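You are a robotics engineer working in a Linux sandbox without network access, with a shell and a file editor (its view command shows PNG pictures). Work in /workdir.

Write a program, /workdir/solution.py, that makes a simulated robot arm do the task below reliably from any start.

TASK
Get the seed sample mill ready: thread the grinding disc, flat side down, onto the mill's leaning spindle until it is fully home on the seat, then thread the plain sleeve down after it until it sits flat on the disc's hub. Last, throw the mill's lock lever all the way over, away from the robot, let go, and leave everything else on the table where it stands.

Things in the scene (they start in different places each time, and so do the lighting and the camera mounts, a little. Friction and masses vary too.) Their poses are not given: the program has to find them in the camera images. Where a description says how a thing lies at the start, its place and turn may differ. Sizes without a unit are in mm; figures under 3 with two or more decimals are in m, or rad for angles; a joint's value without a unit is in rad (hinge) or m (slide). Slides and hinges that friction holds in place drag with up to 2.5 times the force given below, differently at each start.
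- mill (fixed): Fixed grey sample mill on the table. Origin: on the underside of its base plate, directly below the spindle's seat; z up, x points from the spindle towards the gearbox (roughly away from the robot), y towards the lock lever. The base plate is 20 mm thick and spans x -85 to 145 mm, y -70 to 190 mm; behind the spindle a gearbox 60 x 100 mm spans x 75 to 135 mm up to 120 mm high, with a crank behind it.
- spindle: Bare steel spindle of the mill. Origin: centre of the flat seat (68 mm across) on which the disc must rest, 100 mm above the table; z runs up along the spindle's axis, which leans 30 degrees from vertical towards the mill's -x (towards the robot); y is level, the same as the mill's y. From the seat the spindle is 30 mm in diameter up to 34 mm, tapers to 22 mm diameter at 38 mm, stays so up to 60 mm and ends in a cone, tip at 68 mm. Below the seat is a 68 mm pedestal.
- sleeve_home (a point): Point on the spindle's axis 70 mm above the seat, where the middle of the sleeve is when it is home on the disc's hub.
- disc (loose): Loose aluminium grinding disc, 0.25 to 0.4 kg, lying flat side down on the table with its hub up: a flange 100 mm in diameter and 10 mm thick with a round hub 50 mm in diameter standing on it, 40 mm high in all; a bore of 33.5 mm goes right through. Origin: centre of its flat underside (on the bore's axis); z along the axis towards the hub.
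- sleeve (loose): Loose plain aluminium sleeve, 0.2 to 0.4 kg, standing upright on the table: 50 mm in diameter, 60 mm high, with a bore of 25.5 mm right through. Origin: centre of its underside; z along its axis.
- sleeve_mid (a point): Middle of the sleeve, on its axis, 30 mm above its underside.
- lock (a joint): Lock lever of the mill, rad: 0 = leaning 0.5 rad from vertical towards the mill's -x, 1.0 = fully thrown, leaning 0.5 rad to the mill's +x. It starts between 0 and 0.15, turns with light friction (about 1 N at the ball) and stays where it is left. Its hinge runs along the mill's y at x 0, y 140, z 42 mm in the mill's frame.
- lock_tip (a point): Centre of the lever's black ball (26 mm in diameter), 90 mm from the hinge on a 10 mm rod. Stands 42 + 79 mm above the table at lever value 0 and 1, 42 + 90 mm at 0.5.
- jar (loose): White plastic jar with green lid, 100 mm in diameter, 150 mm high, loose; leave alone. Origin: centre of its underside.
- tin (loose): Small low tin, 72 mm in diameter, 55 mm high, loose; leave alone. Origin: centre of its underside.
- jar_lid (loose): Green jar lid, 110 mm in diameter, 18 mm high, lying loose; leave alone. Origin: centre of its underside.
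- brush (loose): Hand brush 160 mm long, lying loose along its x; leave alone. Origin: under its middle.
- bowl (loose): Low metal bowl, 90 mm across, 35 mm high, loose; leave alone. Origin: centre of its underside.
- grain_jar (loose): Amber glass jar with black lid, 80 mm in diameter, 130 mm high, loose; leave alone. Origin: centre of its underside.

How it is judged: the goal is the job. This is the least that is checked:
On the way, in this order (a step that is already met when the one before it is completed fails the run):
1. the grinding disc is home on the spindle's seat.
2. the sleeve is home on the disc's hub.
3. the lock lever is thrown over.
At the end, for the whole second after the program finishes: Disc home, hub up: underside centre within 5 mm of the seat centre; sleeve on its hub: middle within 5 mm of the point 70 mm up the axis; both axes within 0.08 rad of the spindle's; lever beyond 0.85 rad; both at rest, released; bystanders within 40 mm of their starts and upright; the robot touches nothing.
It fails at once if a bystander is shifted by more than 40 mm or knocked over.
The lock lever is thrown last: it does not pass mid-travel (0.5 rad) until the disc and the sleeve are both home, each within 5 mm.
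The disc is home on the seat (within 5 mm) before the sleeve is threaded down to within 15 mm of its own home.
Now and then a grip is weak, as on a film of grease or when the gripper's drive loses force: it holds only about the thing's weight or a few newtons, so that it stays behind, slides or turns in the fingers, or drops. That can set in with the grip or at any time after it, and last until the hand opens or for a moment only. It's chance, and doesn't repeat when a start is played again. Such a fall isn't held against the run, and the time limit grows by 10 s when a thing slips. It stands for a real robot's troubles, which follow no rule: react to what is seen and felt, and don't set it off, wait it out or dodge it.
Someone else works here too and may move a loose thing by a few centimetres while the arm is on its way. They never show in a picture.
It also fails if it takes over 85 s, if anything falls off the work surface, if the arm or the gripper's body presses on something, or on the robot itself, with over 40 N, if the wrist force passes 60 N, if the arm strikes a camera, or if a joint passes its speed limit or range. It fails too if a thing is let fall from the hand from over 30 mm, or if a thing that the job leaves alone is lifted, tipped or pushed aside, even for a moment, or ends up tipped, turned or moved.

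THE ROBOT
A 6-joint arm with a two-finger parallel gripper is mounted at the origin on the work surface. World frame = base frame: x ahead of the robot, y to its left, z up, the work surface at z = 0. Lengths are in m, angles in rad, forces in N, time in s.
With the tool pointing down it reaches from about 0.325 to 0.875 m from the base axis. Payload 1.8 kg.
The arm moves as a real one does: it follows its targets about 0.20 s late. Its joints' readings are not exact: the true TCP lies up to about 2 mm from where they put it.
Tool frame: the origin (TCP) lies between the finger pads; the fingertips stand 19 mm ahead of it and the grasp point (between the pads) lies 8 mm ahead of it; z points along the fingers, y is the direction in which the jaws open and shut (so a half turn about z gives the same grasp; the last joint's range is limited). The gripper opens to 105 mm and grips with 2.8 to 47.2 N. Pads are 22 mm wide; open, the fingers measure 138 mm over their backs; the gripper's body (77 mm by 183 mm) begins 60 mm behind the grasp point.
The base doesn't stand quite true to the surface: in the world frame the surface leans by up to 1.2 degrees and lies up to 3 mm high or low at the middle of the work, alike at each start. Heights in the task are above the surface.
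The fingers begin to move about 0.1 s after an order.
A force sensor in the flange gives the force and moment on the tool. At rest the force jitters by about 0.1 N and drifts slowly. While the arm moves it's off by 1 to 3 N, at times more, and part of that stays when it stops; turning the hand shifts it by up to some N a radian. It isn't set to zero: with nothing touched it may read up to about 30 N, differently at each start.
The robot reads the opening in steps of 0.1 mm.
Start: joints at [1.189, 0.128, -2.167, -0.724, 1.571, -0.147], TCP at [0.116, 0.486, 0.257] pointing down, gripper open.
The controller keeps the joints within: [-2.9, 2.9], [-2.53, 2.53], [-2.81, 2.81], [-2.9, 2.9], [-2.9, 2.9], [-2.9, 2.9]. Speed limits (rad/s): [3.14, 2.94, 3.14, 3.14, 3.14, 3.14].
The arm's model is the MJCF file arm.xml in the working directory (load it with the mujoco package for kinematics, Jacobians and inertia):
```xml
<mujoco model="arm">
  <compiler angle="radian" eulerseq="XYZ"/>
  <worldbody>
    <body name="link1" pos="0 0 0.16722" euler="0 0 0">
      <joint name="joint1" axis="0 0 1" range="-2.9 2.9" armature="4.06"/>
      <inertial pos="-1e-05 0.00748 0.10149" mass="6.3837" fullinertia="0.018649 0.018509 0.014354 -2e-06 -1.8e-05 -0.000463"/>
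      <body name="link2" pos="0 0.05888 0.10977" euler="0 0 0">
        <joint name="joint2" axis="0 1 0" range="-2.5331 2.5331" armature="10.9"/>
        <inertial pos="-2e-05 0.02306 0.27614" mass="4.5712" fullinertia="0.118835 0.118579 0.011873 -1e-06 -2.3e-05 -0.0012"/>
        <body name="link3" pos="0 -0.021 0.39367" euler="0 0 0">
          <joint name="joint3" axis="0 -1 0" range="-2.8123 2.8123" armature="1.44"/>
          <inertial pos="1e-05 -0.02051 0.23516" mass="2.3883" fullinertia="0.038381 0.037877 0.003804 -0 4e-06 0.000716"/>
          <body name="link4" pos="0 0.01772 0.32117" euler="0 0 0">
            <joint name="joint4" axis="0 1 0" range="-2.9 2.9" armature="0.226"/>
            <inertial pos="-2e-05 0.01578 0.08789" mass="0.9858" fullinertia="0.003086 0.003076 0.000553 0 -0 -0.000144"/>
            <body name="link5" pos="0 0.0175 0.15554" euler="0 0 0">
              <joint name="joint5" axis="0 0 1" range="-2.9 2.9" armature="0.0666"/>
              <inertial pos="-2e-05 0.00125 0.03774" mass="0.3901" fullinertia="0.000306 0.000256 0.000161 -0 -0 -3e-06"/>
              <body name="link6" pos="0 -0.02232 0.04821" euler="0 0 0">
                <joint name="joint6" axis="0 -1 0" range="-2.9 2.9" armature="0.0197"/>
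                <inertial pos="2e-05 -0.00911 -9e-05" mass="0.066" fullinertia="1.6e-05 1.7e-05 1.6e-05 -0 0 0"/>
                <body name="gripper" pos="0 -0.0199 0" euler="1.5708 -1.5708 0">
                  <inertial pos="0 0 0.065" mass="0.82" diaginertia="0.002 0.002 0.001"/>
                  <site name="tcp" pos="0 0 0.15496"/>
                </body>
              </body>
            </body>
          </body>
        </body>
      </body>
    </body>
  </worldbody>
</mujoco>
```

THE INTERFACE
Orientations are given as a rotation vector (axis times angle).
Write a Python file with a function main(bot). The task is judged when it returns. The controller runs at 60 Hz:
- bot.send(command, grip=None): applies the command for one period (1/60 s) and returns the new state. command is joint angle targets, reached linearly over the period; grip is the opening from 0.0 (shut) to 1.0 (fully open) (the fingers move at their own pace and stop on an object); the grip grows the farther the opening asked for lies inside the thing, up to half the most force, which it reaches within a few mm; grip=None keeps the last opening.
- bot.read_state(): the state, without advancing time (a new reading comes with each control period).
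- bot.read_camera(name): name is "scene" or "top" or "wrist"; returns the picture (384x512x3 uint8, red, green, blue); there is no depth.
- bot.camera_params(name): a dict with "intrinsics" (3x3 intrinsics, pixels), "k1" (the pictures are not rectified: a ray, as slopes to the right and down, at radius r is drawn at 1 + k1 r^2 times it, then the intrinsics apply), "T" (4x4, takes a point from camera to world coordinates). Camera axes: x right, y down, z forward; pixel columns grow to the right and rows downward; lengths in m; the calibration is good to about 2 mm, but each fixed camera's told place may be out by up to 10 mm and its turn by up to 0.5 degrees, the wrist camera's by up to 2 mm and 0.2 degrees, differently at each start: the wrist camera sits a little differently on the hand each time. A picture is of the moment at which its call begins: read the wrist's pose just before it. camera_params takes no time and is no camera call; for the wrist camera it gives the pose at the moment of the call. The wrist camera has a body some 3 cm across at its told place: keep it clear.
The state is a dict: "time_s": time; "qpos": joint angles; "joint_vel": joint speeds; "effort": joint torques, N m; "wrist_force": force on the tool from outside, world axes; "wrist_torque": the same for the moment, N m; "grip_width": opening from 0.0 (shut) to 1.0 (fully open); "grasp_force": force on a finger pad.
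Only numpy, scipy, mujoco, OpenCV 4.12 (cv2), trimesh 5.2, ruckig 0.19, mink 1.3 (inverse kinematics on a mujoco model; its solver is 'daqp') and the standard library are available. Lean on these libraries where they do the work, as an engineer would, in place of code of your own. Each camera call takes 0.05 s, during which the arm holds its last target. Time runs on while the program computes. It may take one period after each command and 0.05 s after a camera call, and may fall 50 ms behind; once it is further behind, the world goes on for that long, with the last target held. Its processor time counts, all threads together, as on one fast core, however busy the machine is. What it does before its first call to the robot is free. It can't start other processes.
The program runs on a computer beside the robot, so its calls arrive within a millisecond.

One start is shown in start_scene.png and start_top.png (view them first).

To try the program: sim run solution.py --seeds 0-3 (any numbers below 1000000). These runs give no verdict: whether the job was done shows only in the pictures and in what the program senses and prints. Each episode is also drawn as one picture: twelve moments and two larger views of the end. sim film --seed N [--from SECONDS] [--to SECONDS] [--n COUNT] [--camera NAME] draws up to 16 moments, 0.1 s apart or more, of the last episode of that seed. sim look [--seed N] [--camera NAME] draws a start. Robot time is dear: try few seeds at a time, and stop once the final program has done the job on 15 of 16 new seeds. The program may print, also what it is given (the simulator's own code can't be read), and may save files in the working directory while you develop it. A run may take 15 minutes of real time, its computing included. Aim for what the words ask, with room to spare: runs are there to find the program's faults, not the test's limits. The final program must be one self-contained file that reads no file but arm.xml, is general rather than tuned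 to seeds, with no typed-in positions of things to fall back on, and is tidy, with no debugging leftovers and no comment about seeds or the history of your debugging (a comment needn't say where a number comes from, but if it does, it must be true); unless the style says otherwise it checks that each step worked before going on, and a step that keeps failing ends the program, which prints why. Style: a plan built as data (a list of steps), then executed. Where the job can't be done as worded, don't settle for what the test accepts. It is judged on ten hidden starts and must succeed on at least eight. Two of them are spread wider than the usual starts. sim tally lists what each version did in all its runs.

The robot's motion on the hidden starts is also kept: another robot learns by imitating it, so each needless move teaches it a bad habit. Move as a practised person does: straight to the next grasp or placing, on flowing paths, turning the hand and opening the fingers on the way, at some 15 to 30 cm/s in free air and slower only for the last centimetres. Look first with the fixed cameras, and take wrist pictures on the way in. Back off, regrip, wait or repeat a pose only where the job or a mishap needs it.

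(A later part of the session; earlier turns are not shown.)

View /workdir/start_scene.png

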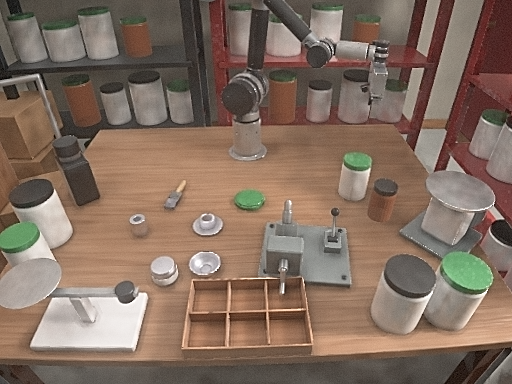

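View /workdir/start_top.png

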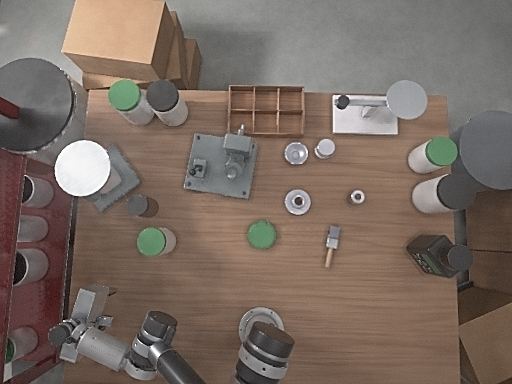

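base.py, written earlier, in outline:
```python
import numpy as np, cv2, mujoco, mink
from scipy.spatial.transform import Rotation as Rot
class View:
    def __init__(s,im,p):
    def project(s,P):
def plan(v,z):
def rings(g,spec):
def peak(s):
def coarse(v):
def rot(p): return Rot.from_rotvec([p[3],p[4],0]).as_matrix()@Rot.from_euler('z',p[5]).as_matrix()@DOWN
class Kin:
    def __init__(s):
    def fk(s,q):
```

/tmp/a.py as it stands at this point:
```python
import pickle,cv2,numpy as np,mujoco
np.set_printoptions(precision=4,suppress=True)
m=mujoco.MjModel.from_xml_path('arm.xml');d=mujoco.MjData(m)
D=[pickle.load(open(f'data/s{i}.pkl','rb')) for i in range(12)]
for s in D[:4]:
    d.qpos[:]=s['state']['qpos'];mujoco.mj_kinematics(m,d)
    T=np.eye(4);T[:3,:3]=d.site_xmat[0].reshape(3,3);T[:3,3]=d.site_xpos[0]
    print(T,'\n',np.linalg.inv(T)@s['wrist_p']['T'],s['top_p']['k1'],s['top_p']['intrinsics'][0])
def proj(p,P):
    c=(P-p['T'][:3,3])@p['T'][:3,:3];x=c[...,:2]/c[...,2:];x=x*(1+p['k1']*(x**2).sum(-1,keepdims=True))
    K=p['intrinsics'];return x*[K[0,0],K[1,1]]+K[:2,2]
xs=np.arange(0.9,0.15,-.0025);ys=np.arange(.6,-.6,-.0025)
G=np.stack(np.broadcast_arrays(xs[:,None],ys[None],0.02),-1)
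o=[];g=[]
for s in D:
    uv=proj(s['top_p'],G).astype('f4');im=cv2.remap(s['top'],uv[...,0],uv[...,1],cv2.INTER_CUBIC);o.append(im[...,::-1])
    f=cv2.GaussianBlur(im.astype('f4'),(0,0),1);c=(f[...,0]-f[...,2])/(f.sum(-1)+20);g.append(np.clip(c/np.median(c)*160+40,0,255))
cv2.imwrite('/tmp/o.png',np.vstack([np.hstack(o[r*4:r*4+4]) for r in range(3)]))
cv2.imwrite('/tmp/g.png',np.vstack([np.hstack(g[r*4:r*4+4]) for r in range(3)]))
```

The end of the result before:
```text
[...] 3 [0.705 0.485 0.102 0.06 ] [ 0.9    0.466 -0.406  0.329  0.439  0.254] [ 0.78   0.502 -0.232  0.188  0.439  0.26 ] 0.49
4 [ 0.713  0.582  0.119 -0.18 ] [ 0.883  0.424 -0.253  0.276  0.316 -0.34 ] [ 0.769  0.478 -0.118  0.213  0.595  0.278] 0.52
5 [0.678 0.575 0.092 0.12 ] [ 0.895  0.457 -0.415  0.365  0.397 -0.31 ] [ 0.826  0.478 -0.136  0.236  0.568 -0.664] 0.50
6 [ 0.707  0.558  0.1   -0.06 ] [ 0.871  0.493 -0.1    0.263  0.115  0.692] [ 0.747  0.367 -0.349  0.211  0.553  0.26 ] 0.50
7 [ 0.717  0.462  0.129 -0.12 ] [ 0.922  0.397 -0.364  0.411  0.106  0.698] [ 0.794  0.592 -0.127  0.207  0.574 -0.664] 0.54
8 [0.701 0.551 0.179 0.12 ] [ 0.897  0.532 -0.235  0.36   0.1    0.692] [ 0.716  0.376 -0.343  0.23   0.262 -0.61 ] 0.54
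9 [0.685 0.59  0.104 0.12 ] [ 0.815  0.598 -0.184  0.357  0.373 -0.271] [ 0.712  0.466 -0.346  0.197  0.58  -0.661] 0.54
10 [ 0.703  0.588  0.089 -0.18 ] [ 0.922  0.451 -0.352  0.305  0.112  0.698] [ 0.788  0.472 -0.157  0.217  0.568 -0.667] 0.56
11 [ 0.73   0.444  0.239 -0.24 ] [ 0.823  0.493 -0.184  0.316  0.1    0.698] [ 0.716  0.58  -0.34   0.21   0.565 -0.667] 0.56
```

```bash
cd /workdir; cat > p3.py <<'E'
# ---------------------------------------------------------------- the job

# Lengths along a part's axis count from its underside. `tips`: where the fingertips come to;
# `home`: where the underside comes to on the spindle, from the seat.
Part = namedtuple("Part", "name outline radius widest_at height bore tips home")
DISC = Part("disc", disc_outline, 0.05, 0.01, 0.04, 0.01675, tips=0.014, home=0.0)
SLEEVE = Part("sleeve", sleeve_outline, 0.025, 0.06, 0.06, 0.01275, tips=0.021, home=0.04)

GRIP_DIAMETER = 0.05  # the disc's hub and the sleeve
OPEN, SHUT = 0.076, 0.04
PICTURE_GAP = 0.33
ROUGH = [0.01, 0.01, 0.006, 0.015, 0.015, 0.04]  # spread of a pose from the top camera


class Mishap(Exception):
    """A step did not work."""


def yaw_of(T):
    return np.arctan2(T[1, 0], T[0, 0])


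def turn_between(a, b):
    return frame(rotvec=Rotation.align_vectors([b], [a])[0].as_rotvec())


class Job:
    def __init__(self, bot):
        self.arm = Arm(bot)
        self.things = {}
        self.held = None  # the part in the fingers, posed in the hand's frame
        self.lock = 0.075
        self.last_picture = -1.0

    # ---- shared by the steps

    @property
    def mill(self):
        return self.things["mill"].pose

    @property
    def spindle(self):
        return self.mill @ SPINDLE

    def scenery(self):
        poses = {name: thing.pose for name, thing in self.things.items()}
        if "mill" in poses:
            poses["ball"] = self.mill @ frame(ball_centre(self.lock))
        if self.held:
            poses[self.held.name] = self.arm.hand @ self.held.pose
        return poses

    def picture(self, camera="wrist"):
        view = self.arm.picture(camera, {})
        view.blockers.update(self.scenery())
        self.last_picture = self.arm.time
        return view

    def picture_due(self, *points):
        """Whether it is time for another wrist picture, and it would show these points."""
        if self.arm.time - self.last_picture < PICTURE_GAP:
            return False
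        rays = apply(inv(self.arm.bot.camera_params("wrist")["T"]), np.reshape(points, (-1, 3)))
        return bool((abs(rays[:, :2]) < [0.56, 0.42] * rays[:, 2:]).all())

    # ---- steps

    def survey(self):
        """Find the mill and the parts roughly, in the top camera."""
        self.table = TableMap(self.picture("top"))
        found = [("mill", mill_outline, *self.table.find_mill())]
        found += [(part.name, part.outline, *self.table.find_part(part)) for part in (DISC, SLEEVE)]
        for name, _, score, _ in found:
            if score < 0.42:
                raise Mishap(f"the top camera does not show the {name}")
        self.things = {name: Thing(name, outline, pose, ROUGH) for name, outline, _, pose in found}

    def measure_mill(self):
        """Swing over the mill on the way to the disc and fit it in the wrist camera."""
        arm, mill, rough = self.arm, self.things["mill"], self.mill
        over = apply(rough, [-0.07, 0.03, 0.26])
        heading = np.arctan2(over[1], over[0])
        arm.move(Leg(frame(over, heading * Z) @ frame(rotvec=-0.22 * Y) @ DOWN, FAST))
        arm.grip = OPEN
        fits = 0
        while len(arm.ahead) > arm.ramp:
            arm.tick()
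        self.approach(self.choose_grasp(DISC))
        while fits < 2 and arm.time_left > 1.5:
            arm.tick()
            if self.picture_due(apply(rough, [0, 0.04, 0.06])):
                view = self.picture()
                if mill.refit(view, [0.0007] * 3 + [0.002] * 3, 0.62,
                              None if fits else lambda t: t.search_level(view, 0.035)):
                    fits += 1
                    self.lock = read_lever(view, self.mill) or self.lock
        if not fits:
            raise Mishap("the wrist camera does not show the mill where the top camera did")
        shift = frame(self.mill[:3, 3] - rough[:3, 3])
        self.table.view.T = shift @ self.table.view.T
        for part in (DISC, SLEEVE):
            thing = self.things[part.name]
            place = apply(inv(self.mill) @ shift, thing.pose[:3, 3])
            thing.pose = self.mill @ frame(place * [1, 1, 0])

    def choose_grasp(self, part):
        """The hand pose along the part's axis, turned so that the hand is clear of its neighbours."""
        pose = self.things[part.name].pose
        place, axis = apply(pose, (part.tips + FINGERTIP) * Z), pose[:3, 2]
        if axis[2] > np.cos(0.08):
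            axis = self.mill[:3, 2]
        easy = (np.arctan2(place[1], place[0]) + yaw_of(self.mill)) / 2
        return frame(place) @ turn_between(Z, axis) @ frame(rotvec=easy * Z) @ DOWN

    def approach(self, grasp):
        self.arm.move(Leg(grasp @ frame(-0.11 * Z), FAST), Leg(grasp @ frame(-0.02 * Z), BRISK), Leg(grasp, 0.07))

    def pick(self, part):
        """Come down on the part, following it in the wrist camera, and close on it."""
        arm, thing = self.arm, self.things[part.name]
        grasp = self.choose_grasp(part)
        if np.linalg.norm(arm.goal[:3] - grasp[:3, 3]) > 0.05:
            self.approach(grasp)
        seen = False
        while arm.time_left:
            arm.tick()
            if arm.time_left > 0.2 and self.picture_due(apply(thing.pose, part.height * Z)) \
                    and np.linalg.norm(arm.miss()) < 0.24:
                view = self.picture()
                seen = thing.refit(view, [0.002, 0.002, 0.001, 0, 0, 0], 0.65, lambda t: t.search_level(view, 0.06))
                arm.nudge(to_coords(self.choose_grasp(part)) - arm.goal)
        if not seen:
            raise Mishap(f"the {part.name} is not where it was")
        arm.finish(0.004)
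        arm.grip = SHUT
        end = arm.time + 0.7
        while arm.time < end and arm.state["grasp_force"] < 20:
            arm.tick()
        if abs(arm.opening - GRIP_DIAMETER) > 0.004:
            raise Mishap(f"the fingers did not close on the {part.name}")
        in_hand = inv(arm.hand) @ thing.pose
        in_hand[1, 3] = 0
        self.held = Thing(part.name, part.outline, in_hand, [0.001] * 3 + [0.01] * 3)

    def hand_on_spindle(self, height):
        """The hand pose that puts the held part on the spindle's axis, `height` above the seat."""
        origin, axis = self.held.pose[:3, 3], self.held.pose[:3, 2]
        return self.spindle @ frame(height * Z) @ DOWN @ turn_between(axis, -Z) @ frame(-origin)

    def carry(self, part):
        """Lift the part and bring it in from the side, in line with the spindle just above its tip."""
        arm, mill = self.arm, self.things["mill"]
        entry = self.hand_on_spindle(SPINDLE_LENGTH + 0.028)
        axis = self.spindle[:3, 2]
        back = arm.goal[:3] - entry[:3, 3]
        aside = unit(back - (back @ axis) * axis)
        arm.move(Leg(frame(0.12 * Z) @ to_pose(arm.goal), FAST),
                 Leg(frame(0.1 * aside + 0.006 * axis) @ entry, FAST), Leg(entry, BRISK))
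        while arm.time_left > 0.1:
            arm.tick()
            if arm.time_left > 0.2 and self.picture_due():
                view = self.picture()
                self.held.refit(view.within(arm.hand), [0.0007] * 3 + [0.004, 0.01, 0], 0.55)
                if np.linalg.norm(arm.miss()) < 0.17:
                    mill.refit(view, [0.0005] * 3 + [0.001] * 3, 0.6)
                    arm.nudge(to_coords(self.hand_on_spindle(SPINDLE_LENGTH + 0.028)) - arm.goal)

    def thread(self, part):
        """Slide the part down the spindle, yielding to side forces, until it is felt to sit."""
        arm, axis = self.arm, self.spindle[:3, 2]
        home = self.hand_on_spindle(part.home)
        arm.move(Leg(self.hand_on_spindle(part.home + 0.005), 0.05), Leg(self.hand_on_spindle(part.home - 0.004), 0.015))
        tare = arm.force.copy()
        end = arm.time + arm.time_left + 0.4
        while arm.time < end:
            arm.tick()
            height = (arm.hand[:3, 3] - home[:3, 3]) @ axis
            if part.home + height > SPINDLE_LENGTH + 0.006:
                tare += 0.15 * (arm.force - tare)
            force = arm.force - tare
            push = force @ axis
            side = force - push * axis
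            self.trace(part, height, arm.hand[:3, 3] - home[:3, 3], force)
            arm.target[:3] += side * max(0, 1 - 2.5 / (np.linalg.norm(side) + 1e-6)) * 0.001 * DT
            if push > (5 if height < 0.004 else 15):
                arm.halt()
                break
        if height > 0.004:
            raise Mishap(f"the {part.name} jams {height * 1000:.0f} mm short of home")

    def trace(self, *a):
        pass

    def release(self, part):
        """Let go, draw back along the spindle and see that the part is home."""
        arm = self.arm
        arm.grip = OPEN
        arm.wait(0.15)
        self.held = None
        thing = self.things[part.name] = Thing(part.name, part.outline, self.spindle @ frame(part.home * Z),
                                               [0.002] * 3 + [0.01] * 3)
        arm.move(Leg(frame(0.085 * self.spindle[:3, 2]) @ to_pose(arm.goal), BRISK))
        while len(arm.ahead) > arm.ramp + 4:
            arm.tick()
        if not thing.refit(self.picture(), [0] * 6, 0.55):
            raise Mishap(f"the {part.name} is not seen on the spindle")
        print(part.name, "home", apply(inv(self.spindle), thing.pose[:3, 3]) * 1e3)

    def hand_on_ball(self, lock):
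        return self.mill @ frame(ball_centre(lock) + 0.008 * Z) @ DOWN

    def throw_lever(self):
        """Take the ball lightly and swing it over to its stop."""
        arm = self.arm
        grasp = self.hand_on_ball(self.lock)
        arm.move(Leg(grasp @ frame(-0.07 * Z), FAST), Leg(grasp, 0.12))
        while arm.time_left:
            arm.tick()
            if arm.time_left < 0.9:
                arm.grip = 0.05
        arm.finish(0.004)
        arm.grip = 2 * BALL_RADIUS - 0.002
        end = arm.time + 0.6
        while arm.time < end and arm.state["grasp_force"] < 3:
            arm.tick()
        tare = arm.force.copy()
        shares, _ = profile(LEVER_LENGTH * (1 - self.lock), 0.1)
        angles = self.lock + (1 - self.lock) * np.r_[0, np.cumsum(shares)]
        arm.add(np.diff([to_coords(self.hand_on_ball(angle)) for angle in angles], axis=0), 0)
        arm.finish()
        arm.grip = 0.05
        arm.wait(0.15)
        arm.move(Leg(frame(0.07 * Z) @ to_pose(arm.goal), BRISK))
        arm.finish(0.01)
        self.lock = read_lever(self.picture(), self.mill)
        print("lock", self.lock)


Step = namedtuple("Step", "name action args")

PLAN = [
    Step("survey", Job.survey, ()),
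    Step("measure the mill", Job.measure_mill, ()),
    *[Step(f"{action.__name__} the {part.name}", action, (part,))
      for part in (DISC, SLEEVE) for action in (Job.pick, Job.carry, Job.thread, Job.release)],
    Step("throw the lever", Job.throw_lever, ()),
]


def main(bot):
    job = Job(bot)
    for step in PLAN:
        try:
            step.action(job, *step.args)
            print(f"{job.arm.time:.1f} s: {step.name} done")
        except Mishap as mishap:
            print(step.name, mishap)
            return
E
cat > wrap.py <<'E'

# ---- dev wrapper
import pickle as _pk
np.set_printoptions(precision=1,suppress=True,linewidth=170)
_L={'log':[],'pics':[],'fits':[],'trace':[]}
class _Bot:
    def __init__(s,b): s.b=b
    def read_state(s): return s.b.read_state()
    def camera_params(s,n): return s.b.camera_params(n)
    def send(s,q,g=None):
        st=s.b.send(q,g);_L['log'].append((np.array(q),g,st));return st
    def read_camera(s,n):
        p=s.b.camera_params(n);st=s.b.read_state();im=s.b.read_camera(n);_L['pics'].append((n,im,p,st));return im
_fit=Thing.fit
def _f(s,view,*a):
    q=_fit(s,view,*a);_L['fits'].append((len(_L['pics'])-1,s.name,q,s.pose.copy(),view.T.copy(),dict(view.blockers)));return q
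Thing.fit=_f
Job.trace=lambda s,part,h,d,f:_L['trace'].append((part.name,s.arm.time,s.spindle[:3,:3].T@d,s.spindle[:3,:3].T@f))
_main=main
def main(bot):
    try: _main(_Bot(bot))
    finally:
        tag='%06d'%(abs(_L['pics'][0][2]['T'][0,3])*1e9%1e6);print('TAG',tag)
        _pk.dump(_L,open(f'data/r{tag}.pkl','wb'))
E
cat > run.sh <<'E'
cat p1.py p2.py p3.py > solution.py; cat solution.py wrap.py > dev.py
sim run dev.py --seeds $1 | tee /tmp/out.txt | grep -v drawn
awk '/^seed [0-9]+:/{s=$2;sub(":","",s)} /TAG/{system("mv data/r"$2".pkl data/run"s".pkl")}' /tmp/out.txt
E
cat > ana.py <<'E'
import sys,pickle
exec(open('solution.py').read())
np.set_printoptions(precision=1,suppress=True,linewidth=190,floatmode='fixed')
import base;K=base.Kin()
seed,mode=sys.argv[1],sys.argv[2];L=pickle.load(open(f'data/run{seed}.pkl','rb'))
OUT={'mill':mill_outline,'disc':disc_outline,'sleeve':sleeve_outline}
rng=[float(a) for a in sys.argv[3:]] or [0,999]
if 'f' in mode:
    for k,n,q,P,T,b in L['fits']:
        t=L['pics'][k][3]['time_s']
        if rng[0]<=t<=rng[1]: print(k,'%.2f'%t,n,'%.2f'%q,(apply(P@SPINDLE,.05*Z) if n=='mill' else P[:3,3])*1e3,P[:2,2]*57.3,'%.1f'%(yaw_of(P)*57.3) if n=='mill' else '')
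if 't' in mode:
    for n,t,d,f in L['trace'][::5]: print(n,'%.2f'%t,d*1e3,f)
if 'l' in mode:
    for q,g,s in L['log'][::int(rng[2]) if len(rng)>2 else 4]:
        if rng[0]<=s['time_s']<=rng[1]: print('%.2f'%s['time_s'],K.fk(s['qpos'])[:3,3]*1e3,(K.fk(q)-K.fk(s['qpos']))[:3,3]*1e3,'%.0f %.1f %.1f'%(g*105,s['grip_width']*105,s['grasp_force']),s['wrist_force'])
if 'p' in mode:
    ims=[]
    for k,(n,im,p,s) in enumerate(L['pics']):
        if not rng[0]<=s['time_s']<=rng[1]: continue
        o=im[...,::-1].copy();txt='%d %.1fs'%(k,s['time_s'])
        for name,f in {f[1]:f for f in L['fits'] if f[0]==k}.items():
            v=View(im,p,f[5]);v.T=f[4];th=Thing(name,OUT[name],f[3],[1]*6);txt+=' %s %.2f'%(name,f[2])
            for x in v.project(th.seen_outline(v,f[3])[:,:3]): o[int(x[1]+.5),int(x[0]+.5)]=(0,0,255)
        cv2.putText(o,txt,(5,15),0,.55,(0,255,255),1);ims.append(o)
    ims=ims[:20]
    while len(ims)%4: ims.append(ims[0]*0)
    cv2.imwrite('/tmp/o.png',np.vstack([np.hstack(ims[i:i+4]) for i in range(0,len(ims),4)]))
E
bash run.sh 0-1
```

```text
seed 0: ran (25.44 s, 0.28 s of it while the program computed)
  peaks (forces smoothed over 0.04 s; joint_speed as a share of its limit): {'wrist_N': 33.77, 'joint_speed': 0.58}
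  printed:
    0.0 s: survey done
    2.5 s: measure the mill done
    5.1 s: pick the disc done
    7.5 s: carry the disc done
    10.1 s: thread the disc done
    disc home [-1.5 -0.1 -0.5]
    10.7 s: release the disc done
    14.0 s: pick the sleeve done
    16.8 s: carry the sleeve done
    18.7 s: thread the sleeve done
    sleeve home [-1.7 -0.2 38.9]
    19.3 s: release the sleeve done
    lock 0.9700000000000002
    24.1 s: throw the lever done
    TAG 514641
seed 1: ran (12.54 s, 0.21 s of it while the program computed)
  peaks (forces smoothed over 0.04 s; joint_speed as a share of its limit): {'wrist_N': 13.24, 'joint_speed': 0.46}
  printed:
    0.0 s: survey done
    2.5 s: measure the mill done
    5.4 s: pick the disc done
    8.1 s: carry the disc done
    10.6 s: thread the disc done
    release the disc the disc is not seen on the spindle
    TAG 282691
2 run
```

```bash
cd /workdir; python ana.py 0 ft; python ana.py 0 l 21 25 4;python ana.py 0 p 3 25; cp /tmp/o.png /tmp/o0.png; python ana.py 1 ftp
```

View /tmp/o.png

```text
1 2.19 mill 0.32 [532.8 129.8 139.6] [ 0.8 -1.1] -3.3
1 2.19 mill 0.73 [524.2 130.4 140.2] [ 0.7 -1.0] -2.9
2 2.54 mill 0.84 [524.5 130.8 139.7] [ 0.9 -1.0] -2.9
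3 3.21 disc 0.91 [ 453.0 -129.2   -3.8] [ 0.5 -1.1] 
4 3.56 disc 0.88 [ 453.4 -129.3   -3.1] [ 0.4 -1.1] 
5 3.91 disc 0.88 [ 453.6 -129.4   -2.6] [ 0.4 -1.0] 
6 4.26 disc 0.94 [ 453.4 -129.8   -2.3] [ 0.3 -1.0] 
7 5.14 disc 0.88 [ 0.4  1.0 33.4] [-0.5 -0.0] 
8 5.49 disc 0.93 [ 0.4  1.0 33.4] [-0.5 -0.1] 
9 5.84 disc 0.95 [ 0.3  1.0 33.5] [-0.5 -0.1] 
10 6.19 disc 0.90 [ 0.2  0.9 33.8] [-0.3 -0.2] 
11 6.54 disc 0.87 [ 0.2  0.9 33.8] [-0.2 -0.2] 
11 6.54 mill 0.46 [524.6 131.3 140.2] [ 0.9 -0.9] -2.9
12 6.89 disc 0.84 [ 0.2  0.9 33.8] [-0.1 -0.2] 
12 6.89 mill 0.75 [525.0 131.8 140.7] [ 0.9 -0.9] -2.9
13 7.24 disc 0.83 [ 0.2  1.0 33.8] [-0.1 -0.2] 
13 7.24 mill 0.84 [524.6 131.0 141.0] [ 0.9 -1.0] -2.9
14 10.72 disc 0.88 [547.8 130.5  96.2] [-27.8   0.5] 
15 12.11 sleeve 0.93 [ 611.2 -242.4   -9.1] [ 0.8 -0.9] 
16 12.46 sleeve 0.97 [ 611.0 -241.8   -9.0] [ 0.4 -0.8] 
17 12.81 sleeve 0.93 [ 610.3 -240.6   -8.6] [ 0.4 -0.8] 
18 13.16 sleeve 0.85 [ 610.2 -241.1   -7.2] [ 0.4 -0.9] 
19 14.01 sleeve 0.83 [ 0.7  0.7 39.1] [-0.2  0.2] 
20 14.36 sleeve 0.88 [ 0.7  0.8 38.9] [-0.1  0.2] 
21 14.71 sleeve 0.79 [ 0.7  0.7 38.9] [-0.1  0.2] 
22 15.06 sleeve 0.82 [ 0.7  0.7 38.9] [-0.0  0.3] 
23 15.41 sleeve 0.84 [ 0.6  0.6 38.9] [-0.0  0.2] 
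24 15.76 sleeve 0.84 [ 0.5  0.5 39.1] [-0.1  0.3] 
25 16.11 sleeve 0.83 [ 0.6  0.5 39.1] [-0.2  0.4] 
25 16.11 mill 0.67 [524.5 131.9 141.3] [ 0.9 -0.9] -2.9
26 16.46 sleeve 0.79 [ 0.5  0.5 39.1] [-0.2  0.4] 
26 16.46 mill 0.81 [524.4 131.5 141.3] [ 0.9 -0.9] -2.9
27 19.31 sleeve 0.88 [528.3 131.2 130.9] [-28.1   0.7] 
disc 7.53 [-1.7 -9.3 94.4] [ 0.1 -0.0 -0.1]
disc 7.61 [-0.8 -5.1 94.8] [-0.1 -0.3 -0.3]
disc 7.69 [-0.4 -2.9 95.0] [-0.1 -0.2  0.1]
disc 7.78 [ 0.5 -1.7 95.3] [-0.1 -0.1  0.0]
disc 7.86 [ 1.5 -0.9 94.4] [ 0.5 -0.2  0.6]
disc 7.94 [ 1.2 -0.6 90.8] [0.0 0.1 0.4]
disc 8.03 [ 0.6 -0.3 86.1] [-0.2 -0.2 -0.1]
disc 8.11 [-0.3 -0.0 81.0] [ 0.1  0.1 -0.0]
disc 8.19 [-0.6  0.3 76.5] [-0.0  0.1  0.1]
disc 8.28 [-0.6  0.7 72.5] [ 0.3 -0.2 -0.2]
disc 8.36 [-0.5  1.0 68.6] [ 0.3 -0.9  0.2]
disc 8.44 [-0.5  1.4 64.6] [ 0.0 -0.7  0.1]
disc 8.53 [-0.6  2.0 60.6] [-0.0  0.2 -0.2]
disc 8.61 [-0.7  2.5 56.5] [-0.1 -0.5 -0.7]
disc 8.69 [-0.7  2.4 52.3] [-0.1 -0.5 -0.5]
disc 8.78 [-0.4  1.7 48.1] [ 0.9 -0.1 -0.7]
disc 8.86 [-0.2  1.0 43.8] [-0.1 -0.0 -0.7]
disc 8.94 [-0.1  0.5 39.6] [-0.2 -0.5 -0.1]
disc 9.03 [-0.0  0.2 35.4] [ 0.2 -0.6  0.3]
disc 9.11 [ 0.0  0.1 31.3] [-0.2 -0.6  0.2]
disc 9.19 [ 0.0  0.0 27.1] [ 0.4 -0.5 -0.1]
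disc 9.28 [ 0.1  0.0 23.0] [ 0.2 -0.2 -0.0]
disc 9.36 [ 0.1  0.0 18.8] [ 0.4  0.1 -0.5]
disc 9.44 [ 0.1 -0.0 14.7] [ 0.2 -0.0  0.4]
disc 9.53 [-0.0 -0.0 10.6] [ 0.1 -0.1 -0.4]
disc 9.61 [-0.3 -0.1  7.3] [ 0.7 -0.3 -0.4]
disc 9.69 [-0.4 -0.1  5.2] [ 0.5 -0.6 -0.4]
disc 9.78 [-0.1 -0.0  3.9] [ 0.2 -0.5 -0.3]
disc 9.86 [0.2 0.0 2.9] [ 0.2 -0.3 -0.1]
disc 9.94 [0.3 0.0 1.6] [ 0.1 -0.2 -0.1]
disc 10.03 [0.2 0.0 0.3] [-0.3 -0.1 -0.3]
sleeve 16.77 [  4.6 -20.4  60.0] [-0.0 -0.2  0.2]
sleeve 16.86 [  3.8 -11.8  59.6] [ 0.6 -0.3  0.0]
sleeve 16.94 [ 2.5 -6.3 58.3] [-0.1 -0.4 -0.3]
sleeve 17.02 [ 1.5 -3.3 56.4] [ 0.0 -0.2  0.5]
sleeve 17.11 [ 0.0 -1.9 52.5] [0.3 0.1 0.6]
sleeve 17.19 [-0.9 -1.2 48.0] [-0.3  0.1 -0.3]
sleeve 17.27 [-0.8 -0.8 44.1] [-0.0 -0.2 -0.2]
sleeve 17.36 [-0.8 -0.4 40.1] [-0.3 -0.2 -0.1]
sleeve 17.44 [-0.7 -0.1 36.2] [-0.3 -0.1 -0.3]
sleeve 17.52 [-0.6  0.3 32.4] [-0.2  0.4 -0.4]
sleeve 17.61 [-0.5  0.7 28.5] [-0.3  0.8 -0.2]
sleeve 17.69 [-0.5  1.0 24.6] [-0.3  0.7  0.3]
sleeve 17.77 [-0.5  1.4 20.6] [-0.3  0.5  0.4]
sleeve 17.86 [-0.6  1.9 16.5] [ 0.2 -0.3  0.5]
sleeve 17.94 [-1.0  2.0 12.4] [-0.5 -3.5  1.4]
sleeve 18.02 [-1.0  1.7  8.6] [-0.6 -2.1  1.0]
sleeve 18.11 [-0.9  1.5  6.0] [-0.2 -0.4  0.5]
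sleeve 18.19 [-0.4  1.1  4.5] [-0.1 -0.0  0.1]
sleeve 18.27 [0.0 0.7 3.4] [-0.1  0.0  0.2]
sleeve 18.36 [0.2 0.4 2.2] [0.4 0.0 0.5]
sleeve 18.44 [0.2 0.2 0.9] [0.3 0.3 0.7]
sleeve 18.52 [ 0.2  0.0 -0.4] [0.4 0.2 0.5]
sleeve 18.61 [ 0.1  0.1 -1.8] [0.2 0.5 0.7]
21.02 [517.5 271.9 143.4] [ -3.5   0.5 -13.4] 50 50.0 0.0 [ 15.0   8.3 -27.2]
21.09 [516.5 271.9 137.3] [-2.5  0.5 -7.4] 50 50.0 0.0 [ 16.3   7.9 -27.6]
21.16 [515.5 271.9 133.3] [-1.5  0.5 -3.4] 50 50.0 0.0 [ 15.7   8.0 -27.3]
21.23 [515.0 272.0 131.5] [-1.0  0.3 -1.6] 24 50.0 0.0 [ 16.0   7.8 -27.0]
21.29 [514.9 272.3 131.1] [-0.9  0.1 -1.2] 24 47.8 0.0 [ 15.6   8.5 -27.1]
21.36 [514.9 272.4 131.2] [-0.8 -0.1 -1.3] 24 38.2 0.0 [ 15.4   8.3 -26.6]
21.43 [514.7 272.5 131.2] [-0.7 -0.1 -1.3] 24 28.1 0.0 [ 15.6   8.4 -26.9]
21.49 [514.6 272.3 131.1] [-0.6  0.1 -1.2] 24 25.1 13.8 [ 14.9   1.8 -24.3]
21.56 [514.5 272.2 131.0] [-0.1  0.1 -1.0] 24 24.9 23.6 [ 14.3   2.2 -22.9]
21.62 [514.5 272.2 131.0] [ 1.5  0.0 -0.2] 24 24.9 23.6 [ 14.3   2.1 -23.1]
21.69 [514.5 272.2 131.0] [ 5.3 -0.2  1.6] 24 24.9 23.6 [ 14.3   2.2 -22.9]
21.76 [514.5 272.2 131.0] [10.9 -0.5  3.7] 24 24.9 23.6 [ 14.3   2.2 -23.0]
21.82 [514.9 272.4 131.2] [16.7 -1.0  5.5] 24 24.9 23.6 [  8.6  -1.9 -18.4]
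21.89 [517.7 272.6 132.4] [20.3 -1.6  5.8] 24 24.9 23.6 [  2.5 -13.5  -8.8]
21.96 [522.6 272.6 134.4] [22.0 -1.9  4.8] 24 24.9 23.6 [  2.3 -16.6  -6.7]
22.02 [528.5 272.3 136.4] [22.6 -2.0  3.4] 24 24.9 23.6 [  4.6 -17.0  -9.8]
22.09 [535.1 271.9 138.0] [22.7 -1.9  1.8] 24 24.9 23.6 [  6.6 -17.7  -9.8]
22.16 [541.9 271.5 139.1] [22.5 -1.9  0.2] 24 24.9 23.6 [  7.4 -16.6 -11.6]
22.23 [548.8 271.1 139.8] [22.1 -1.8 -1.4] 24 24.9 23.6 [  9.7 -16.9 -11.3]
22.29 [555.6 270.8 140.0] [21.8 -1.8 -3.0] 24 24.9 23.6 [ 10.7 -16.4 -12.1]
22.36 [562.4 270.4 139.6] [21.3 -1.7 -4.5] 24 24.9 23.6 [ 11.5 -15.4 -12.8]
22.43 [569.1 270.1 138.8] [20.7 -1.6 -6.0] 24 24.9 23.6 [ 13.2 -15.9 -13.1]
22.49 [575.7 269.7 137.5] [19.2 -1.5 -7.0] 24 24.9 23.6 [ 13.2 -16.3 -13.8]
22.56 [582.1 269.4 135.8] [16.0 -1.3 -6.9] 24 24.9 23.6 [ 15.0 -16.4 -13.6]
22.62 [587.8 269.0 133.8] [11.4 -1.0 -5.6] 24 24.9 23.6 [ 15.3 -16.5 -13.7]
22.69 [592.3 268.8 131.9] [ 7.2 -0.8 -3.8] 24 24.9 23.6 [ 17.1 -15.6 -12.9]
22.76 [595.1 268.6 130.5] [ 4.3 -0.6 -2.4] 24 24.9 23.6 [ 17.5 -14.8 -13.0]
22.82 [596.7 268.6 129.7] [ 2.7 -0.6 -1.6] 24 24.9 23.6 [ 18.0 -13.8 -14.4]
22.89 [597.4 268.5 129.4] [ 2.1 -0.5 -1.3] 24 24.9 23.6 [ 17.7 -14.1 -14.5]
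22.96 [597.6 268.5 129.3] [ 1.8 -0.5 -1.2] 24 24.9 23.6 [ 16.8 -14.4 -15.3]
23.02 [597.8 268.5 129.2] [ 1.7 -0.5 -1.1] 24 24.9 23.6 [ 17.0 -14.8 -15.2]
23.09 [597.8 268.5 129.2] [ 1.6 -0.5 -1.1] 24 24.9 23.6 [ 17.1 -15.0 -15.4]
23.16 [597.9 268.5 129.2] [ 1.6 -0.5 -1.1] 50 24.9 23.6 [ 16.7 -14.9 -15.2]
23.23 [597.7 268.9 129.0] [ 1.7 -0.9 -0.9] 50 27.2 4.9 [ 18.7  -1.4 -20.9]
23.29 [596.6 270.5 128.0] [ 2.9 -2.5  0.1] 50 36.7 0.0 [ 15.5   7.9 -27.0]
23.36 [595.9 270.3 126.9] [ 3.5 -2.3  2.2] 50 46.3 0.0 [ 15.6   8.2 -27.1]
23.43 [596.0 270.3 126.5] [ 3.5 -2.3  5.6] 50 49.0 0.0 [ 15.5   8.2 -27.2]
23.49 [596.5 270.5 127.0] [ 2.9 -2.5 11.2] 50 49.7 0.0 [ 15.6   8.7 -27.0]
23.56 [596.4 270.4 126.7] [ 3.0 -2.4 20.2] 50 50.0 0.0 [ 16.1   8.2 -27.5]
23.62 [595.6 270.2 127.8] [ 3.8 -2.2 29.7] 50 50.0 0.0 [ 15.8   8.0 -28.7]
23.69 [595.7 270.2 133.9] [ 3.8 -2.2 34.8] 50 50.0 0.0 [ 13.0   7.6 -28.5]
23.76 [596.6 270.5 144.4] [ 2.9 -2.5 34.8] 50 50.0 0.0 [ 15.1   9.0 -27.5]
23.82 [597.4 270.8 156.3] [ 2.0 -2.8 31.7] 50 50.0 0.0 [ 17.2   8.2 -27.2]
23.89 [597.9 270.9 167.6] [ 1.5 -2.9 26.4] 50 50.0 0.0 [ 15.4   8.2 -27.6]
23.96 [598.2 271.0 177.6] [ 1.2 -3.0 19.4] 50 50.0 0.0 [ 16.8   7.9 -27.7]
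24.02 [598.4 270.9 185.7] [ 1.0 -2.9 12.3] 50 50.0 0.0 [ 14.8   9.4 -27.9]
24.09 [598.8 270.2 191.4] [ 0.6 -2.2  6.7] 50 50.0 0.0 [ 15.1   8.4 -27.6]
1 2.12 mill 0.42 [455.0  69.9 142.8] [-1.2 -0.4] 12.3
1 2.12 mill 0.72 [463.4  60.6 138.0] [ 0.6 -0.7] 13.3
2 2.48 mill 0.78 [463.8  60.7 137.4] [ 0.6 -0.9] 13.3
3 3.46 disc 0.53 [ 386.4 -315.8  -12.8] [ 0.5 -0.8] 
3 3.46 disc 0.93 [ 389.0 -319.3   -6.6] [ 1.2 -1.0] 
4 3.81 disc 0.91 [ 389.2 -318.8   -6.0] [ 1.2 -1.1] 
5 4.16 disc 0.91 [ 389.3 -318.1   -5.4] [ 1.1 -0.9] 
6 4.51 disc 0.87 [ 389.1 -318.4   -4.6] [ 1.0 -0.7] 
7 5.42 disc 0.81 [-0.5 -0.8 33.0] [-0.0 -0.6] 
8 5.78 disc 0.82 [-0.4 -0.8 32.8] [-0.1 -0.6] 
9 6.12 disc 0.82 [-0.4 -1.3 32.7] [ 0.1 -0.7] 
10 6.47 disc 0.82 [-0.3 -1.3 32.6] [ 0.0 -0.7] 
11 6.83 disc 0.82 [-0.3 -1.3 32.6] [ 0.2 -0.7] 
12 7.17 disc 0.87 [-0.4 -1.1 32.6] [ 0.3 -0.6] 
13 7.53 disc 0.85 [-0.2 -1.1 32.4] [ 0.2 -0.5] 
13 7.53 mill 0.73 [464.8  62.5 139.0] [ 0.6 -0.7] 13.2
14 7.88 disc 0.78 [-0.2 -1.0 32.4] [ 0.3 -0.5] 
14 7.88 mill 0.71 [464.8  61.6 139.3] [ 0.7 -0.8] 13.1
15 11.19 disc 0.52 [487.8  66.9  95.2] [-27.2  -7.1] 
disc 8.16 [  6.6 -13.2  93.5] [ 0.1 -0.2 -0.2]
disc 8.24 [ 6.7 -7.6 93.7] [-0.4  0.1 -0.2]
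disc 8.32 [ 6.3 -4.6 93.6] [-0.2 -0.2  0.2]
disc 8.41 [ 6.2 -3.0 93.3] [ 0.2 -0.3  0.2]
disc 8.49 [ 5.3 -2.0 91.5] [ 0.2 -0.0 -0.1]
disc 8.57 [ 3.3 -1.3 88.0] [ 0.0  0.1 -0.1]
disc 8.66 [ 0.8 -0.7 83.9] [-0.2  0.1  0.0]
disc 8.74 [-1.9  0.2 79.8] [ 0.0 -0.3 -0.2]
disc 8.82 [-3.5  0.8 76.2] [-0.2 -0.2  0.2]
disc 8.91 [-2.4  0.7 72.5] [-0.5 -0.1  0.2]
disc 8.99 [-1.4  0.4 68.7] [-0.5  0.2  0.0]
disc 9.07 [-0.8  0.3 64.6] [-0.1 -0.1 -0.1]
disc 9.16 [-0.5  0.2 60.4] [0.1 0.2 0.5]
disc 9.24 [-0.3  0.1 56.2] [0.6 0.3 0.3]
disc 9.32 [-0.2  0.1 52.1] [0.1 0.6 0.2]
disc 9.41 [-0.1  0.0 47.9] [-0.3  0.3  0.0]
disc 9.49 [-0.0  0.0 43.7] [-0.2  0.4 -0.1]
disc 9.57 [-0.0  0.0 39.6] [0.4 0.7 0.3]
disc 9.66 [ 0.0 -0.0 35.4] [0.0 0.0 0.4]
disc 9.74 [ 0.0 -0.0 31.3] [0.5 0.1 0.3]
disc 9.82 [ 0.0 -0.0 27.1] [ 0.4 -0.0  0.6]
disc 9.91 [ 0.0 -0.0 23.0] [0.0 0.1 0.3]
disc 9.99 [ 0.0 -0.0 18.8] [-0.3  0.2 -0.1]
disc 10.07 [ 0.0 -0.0 14.7] [0.6 0.1 0.1]
disc 10.16 [-0.1  0.0 10.6] [ 0.5 -0.1  0.4]
disc 10.24 [-0.3  0.1  7.4] [0.5 0.1 0.2]
disc 10.32 [-0.3  0.1  5.3] [ 0.4 -0.2  0.0]
disc 10.41 [-0.1  0.0  4.0] [0.2 0.1 0.1]
disc 10.49 [ 0.2 -0.0  2.8] [0.4 0.2 0.1]
```

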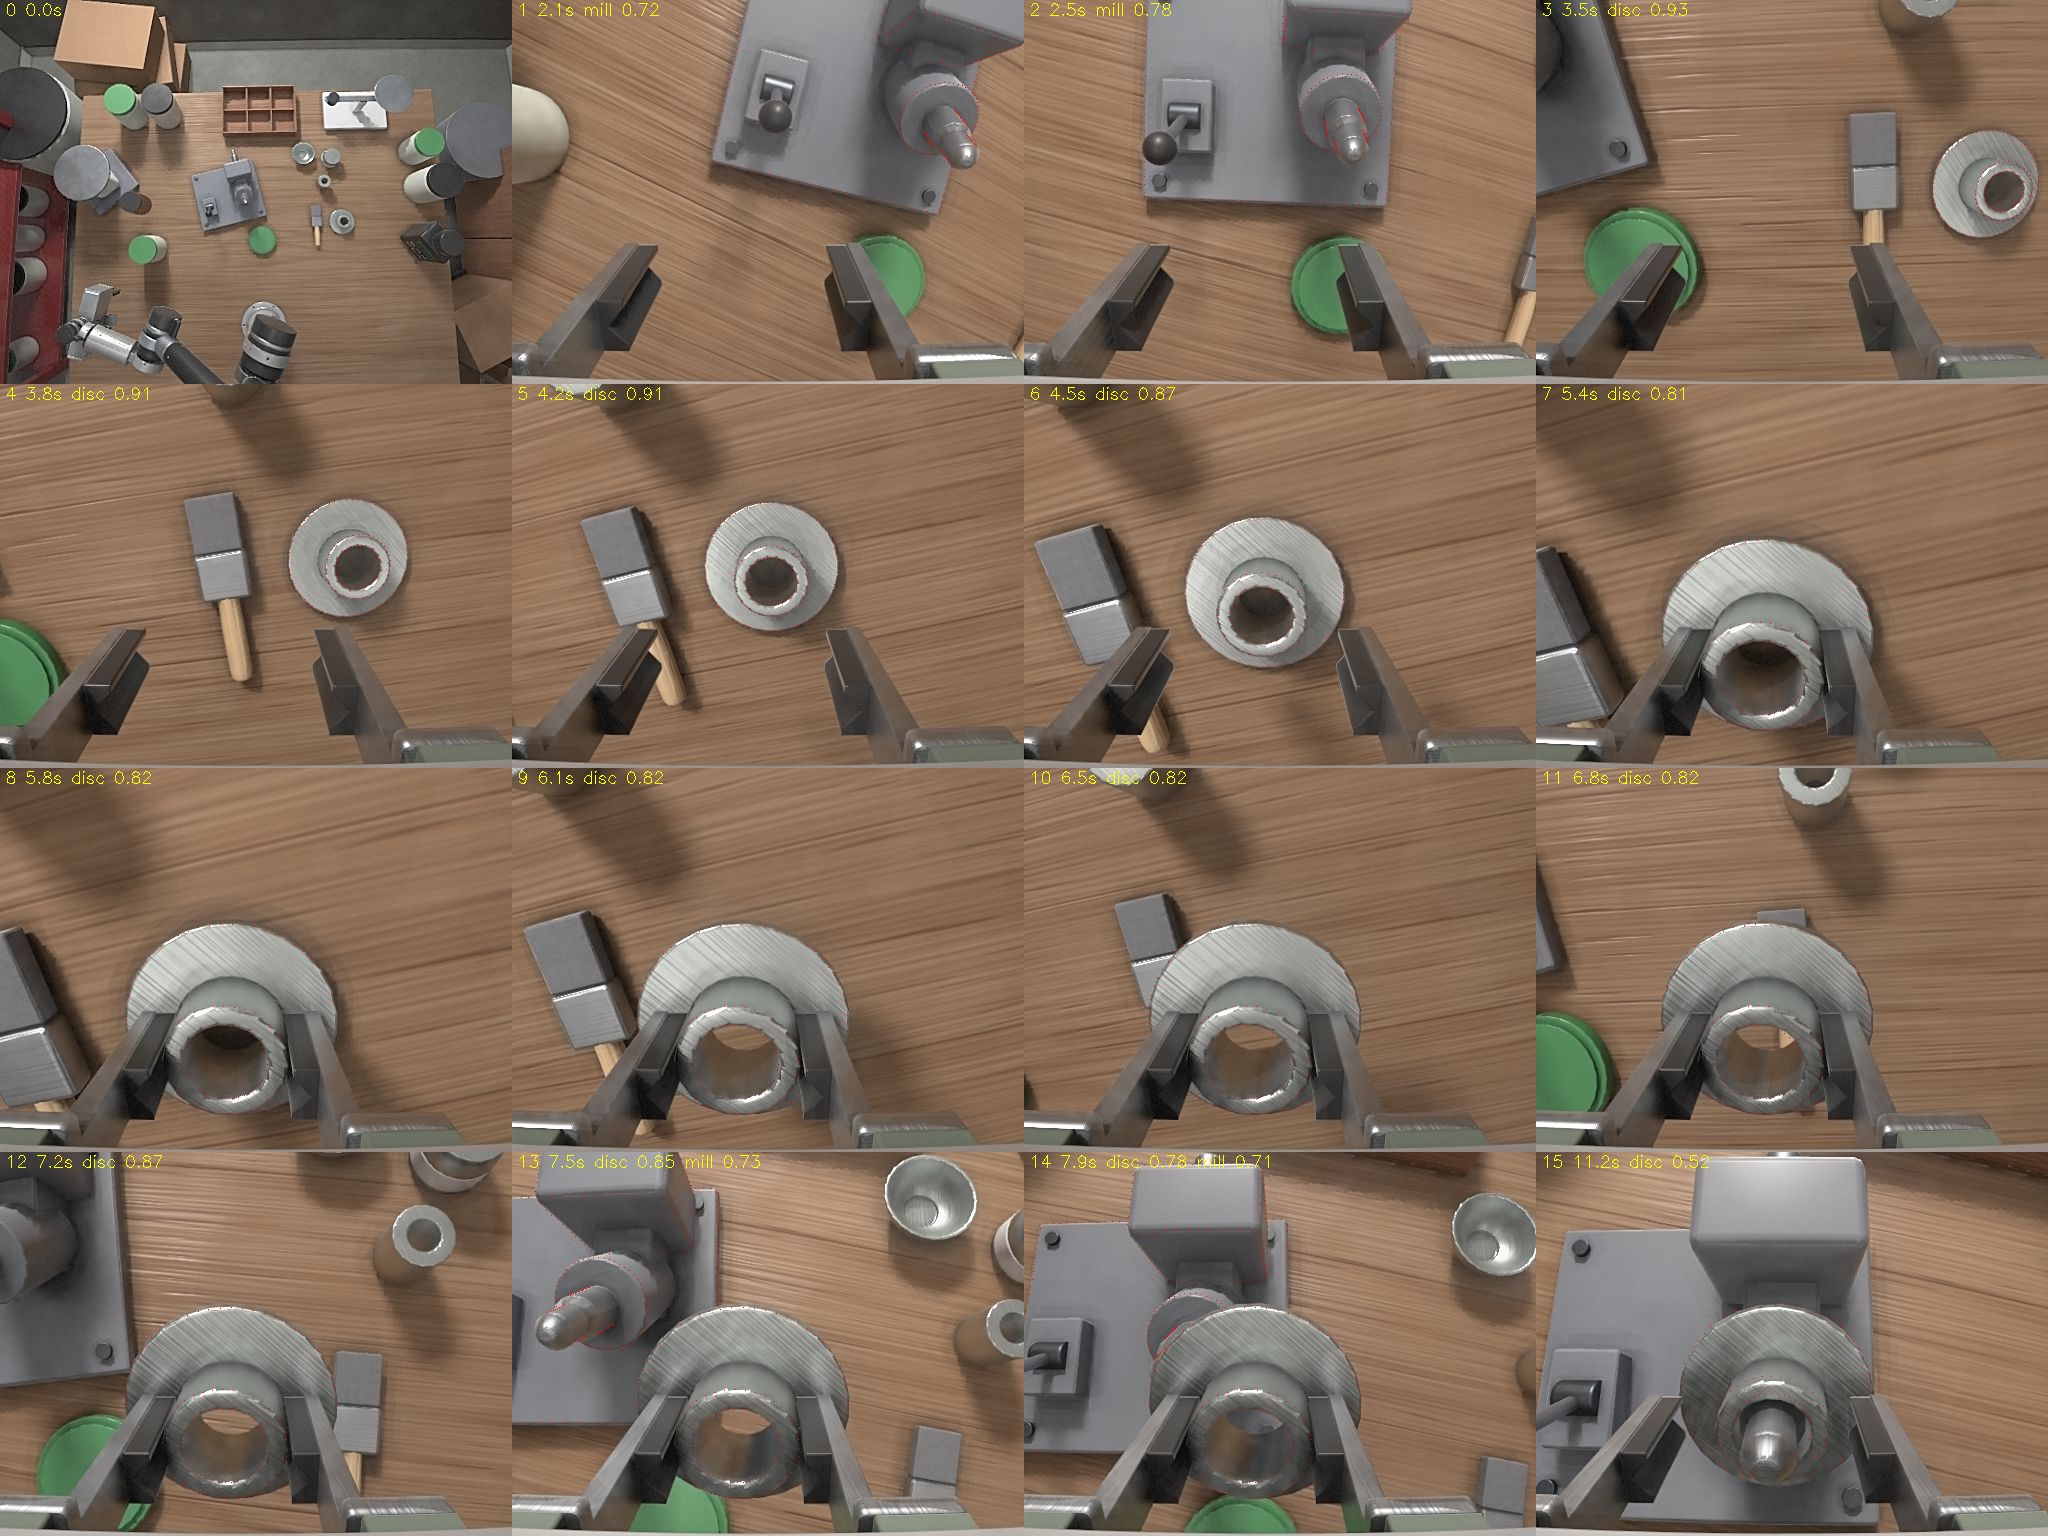

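```bash
cd /workdir; python - <<'E'
s=open('p3.py').read()
a=s.index('    def hand_on_ball');b=s.index('Step = namedtuple')
s=s[:a]+'''    def hand_behind_ball(self, lock, gap=0.0):
        """The hand pose with the side of the shut fingers `gap` from the lever's ball."""
        return self.mill @ frame(ball_centre(lock) + [-BALL_RADIUS - PAD_WIDTH / 2 - gap, 0, FINGERTIP - 0.007]) @ DOWN

    def throw_lever(self):
        """Push the ball over with the shut fingers until the lever's stop is felt."""
        arm, forward = self.arm, self.mill[:3, 0]
        start, stop = self.hand_behind_ball(self.lock, 0.012), self.hand_behind_ball(1.0)
        arm.move(Leg(frame(0.05 * Z) @ start, FAST), Leg(start, 0.12), Leg(self.hand_behind_ball(0.5), 0.1),
                 Leg(self.hand_behind_ball(1.0, 0.006), 0.1), Leg(self.hand_behind_ball(1.0, -0.006), 0.015))
        tare = arm.force.copy()
        while arm.time_left:
            arm.tick()
            place = apply(inv(stop), arm.hand[:3, 3])
            if abs(place[1]) < 0.1:
                arm.grip = 0.004
            if place[2] < -0.025 or abs(place[1]) > 0.02:
                tare = arm.force.copy()
            elif (tare - arm.force) @ forward > (7 if place[0] > -0.008 else 15):
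                arm.halt()
        print("lever end", place * 1e3, tare - arm.force)
        arm.move(Leg(frame(0.07 * Z - 0.03 * forward) @ to_pose(arm.goal), BRISK))
        arm.finish(0.01)
        self.lock = read_lever(self.picture(), self.mill)
        print("lock", self.lock)


'''+s[b:]
s=s.replace('OPEN, SHUT = 0.076, 0.04','OPEN, SHUT = 0.076, 0.04\nPAD_WIDTH = 0.022')
s=s.replace('self.spindle @ frame(part.home * Z),','self.spindle @ frame([-0.0017, 0, part.home]),').replace('[0] * 6, 0.55)','[0] * 6, 0.3)')
s=s.replace('height < 0.004','height < 0.006').replace('height > 0.004','height > 0.006')
open('p3.py','w').write(s)
E
bash run.sh 2-7 | grep -v ' done'
```

```text
seed 2: ran (13.97 s, 0.17 s of it while the program computed)
  peaks (forces smoothed over 0.04 s; joint_speed as a share of its limit): {'wrist_N': 4.08, 'joint_speed': 0.32}; upsets: ['disc was moved 19 mm at 4.1 s']
  printed:
    release the disc the disc is not seen on the spindle
    TAG 337776
seed 3: ran (16.37 s, 0.3 s of it while the program computed)
  peaks (forces smoothed over 0.04 s; joint_speed as a share of its limit): {'wrist_N': 15.35, 'joint_speed': 0.39}; upsets: ['disc was moved 25 mm at 3.7 s']
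  printed:
    disc home [-1.9  0.1 -0.3]
    pick the sleeve the sleeve is not where it was
    TAG 901481
seed 4: ran (24.46 s, 0.12 s of it while the program computed)
  peaks (forces smoothed over 0.04 s; joint_speed as a share of its limit): {'wrist_N': 24.15, 'joint_speed': 0.51}
  printed:
    disc home [-1.6 -1.1  0.3]
    sleeve home [-2.1  0.2 39.3]
    lever end [ 0.4 -0.3  0.2] [ 8.9 -0.8 -4. ]
    lock 1.0100000000000002
    TAG 178641
seed 5: ran (15.96 s, 0.12 s of it while the program computed)
  peaks (forces smoothed over 0.04 s; joint_speed as a share of its limit): {'wrist_N': 13.7, 'joint_speed': 0.35}
  printed:
    disc home [-2.  -0.5  1.2]
    pick the sleeve the sleeve is not where it was
    TAG 195735
seed 6: ran (24.63 s, 0.13 s of it while the program computed)
  peaks (forces smoothed over 0.04 s; joint_speed as a share of its limit): {'wrist_N': 24.25, 'joint_speed': 0.67}
  printed:
    disc home [-2.  -1.5  0.2]
    sleeve home [-2.1 -0.2 39.4]
    lever end [ 1.4 -0.2  0.4] [ 8.9  0.5 -1.6]
    lock 1.0100000000000002
    TAG 655612
seed 7: ran (25.84 s, 0.19 s of it while the program computed)
  peaks (forces smoothed over 0.04 s; joint_speed as a share of its limit): {'wrist_N': 21.11, 'joint_speed': 0.6}
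  printed:
    disc home [-1.4 -0.8 -0.5]
    sleeve home [-1.8 -0.2 38.5]
    lever end [ 1.9 -0.1  0.3] [ 8.  -1.2 -2. ]
    lock 1.0200000000000002
    TAG 890161
6 run
```

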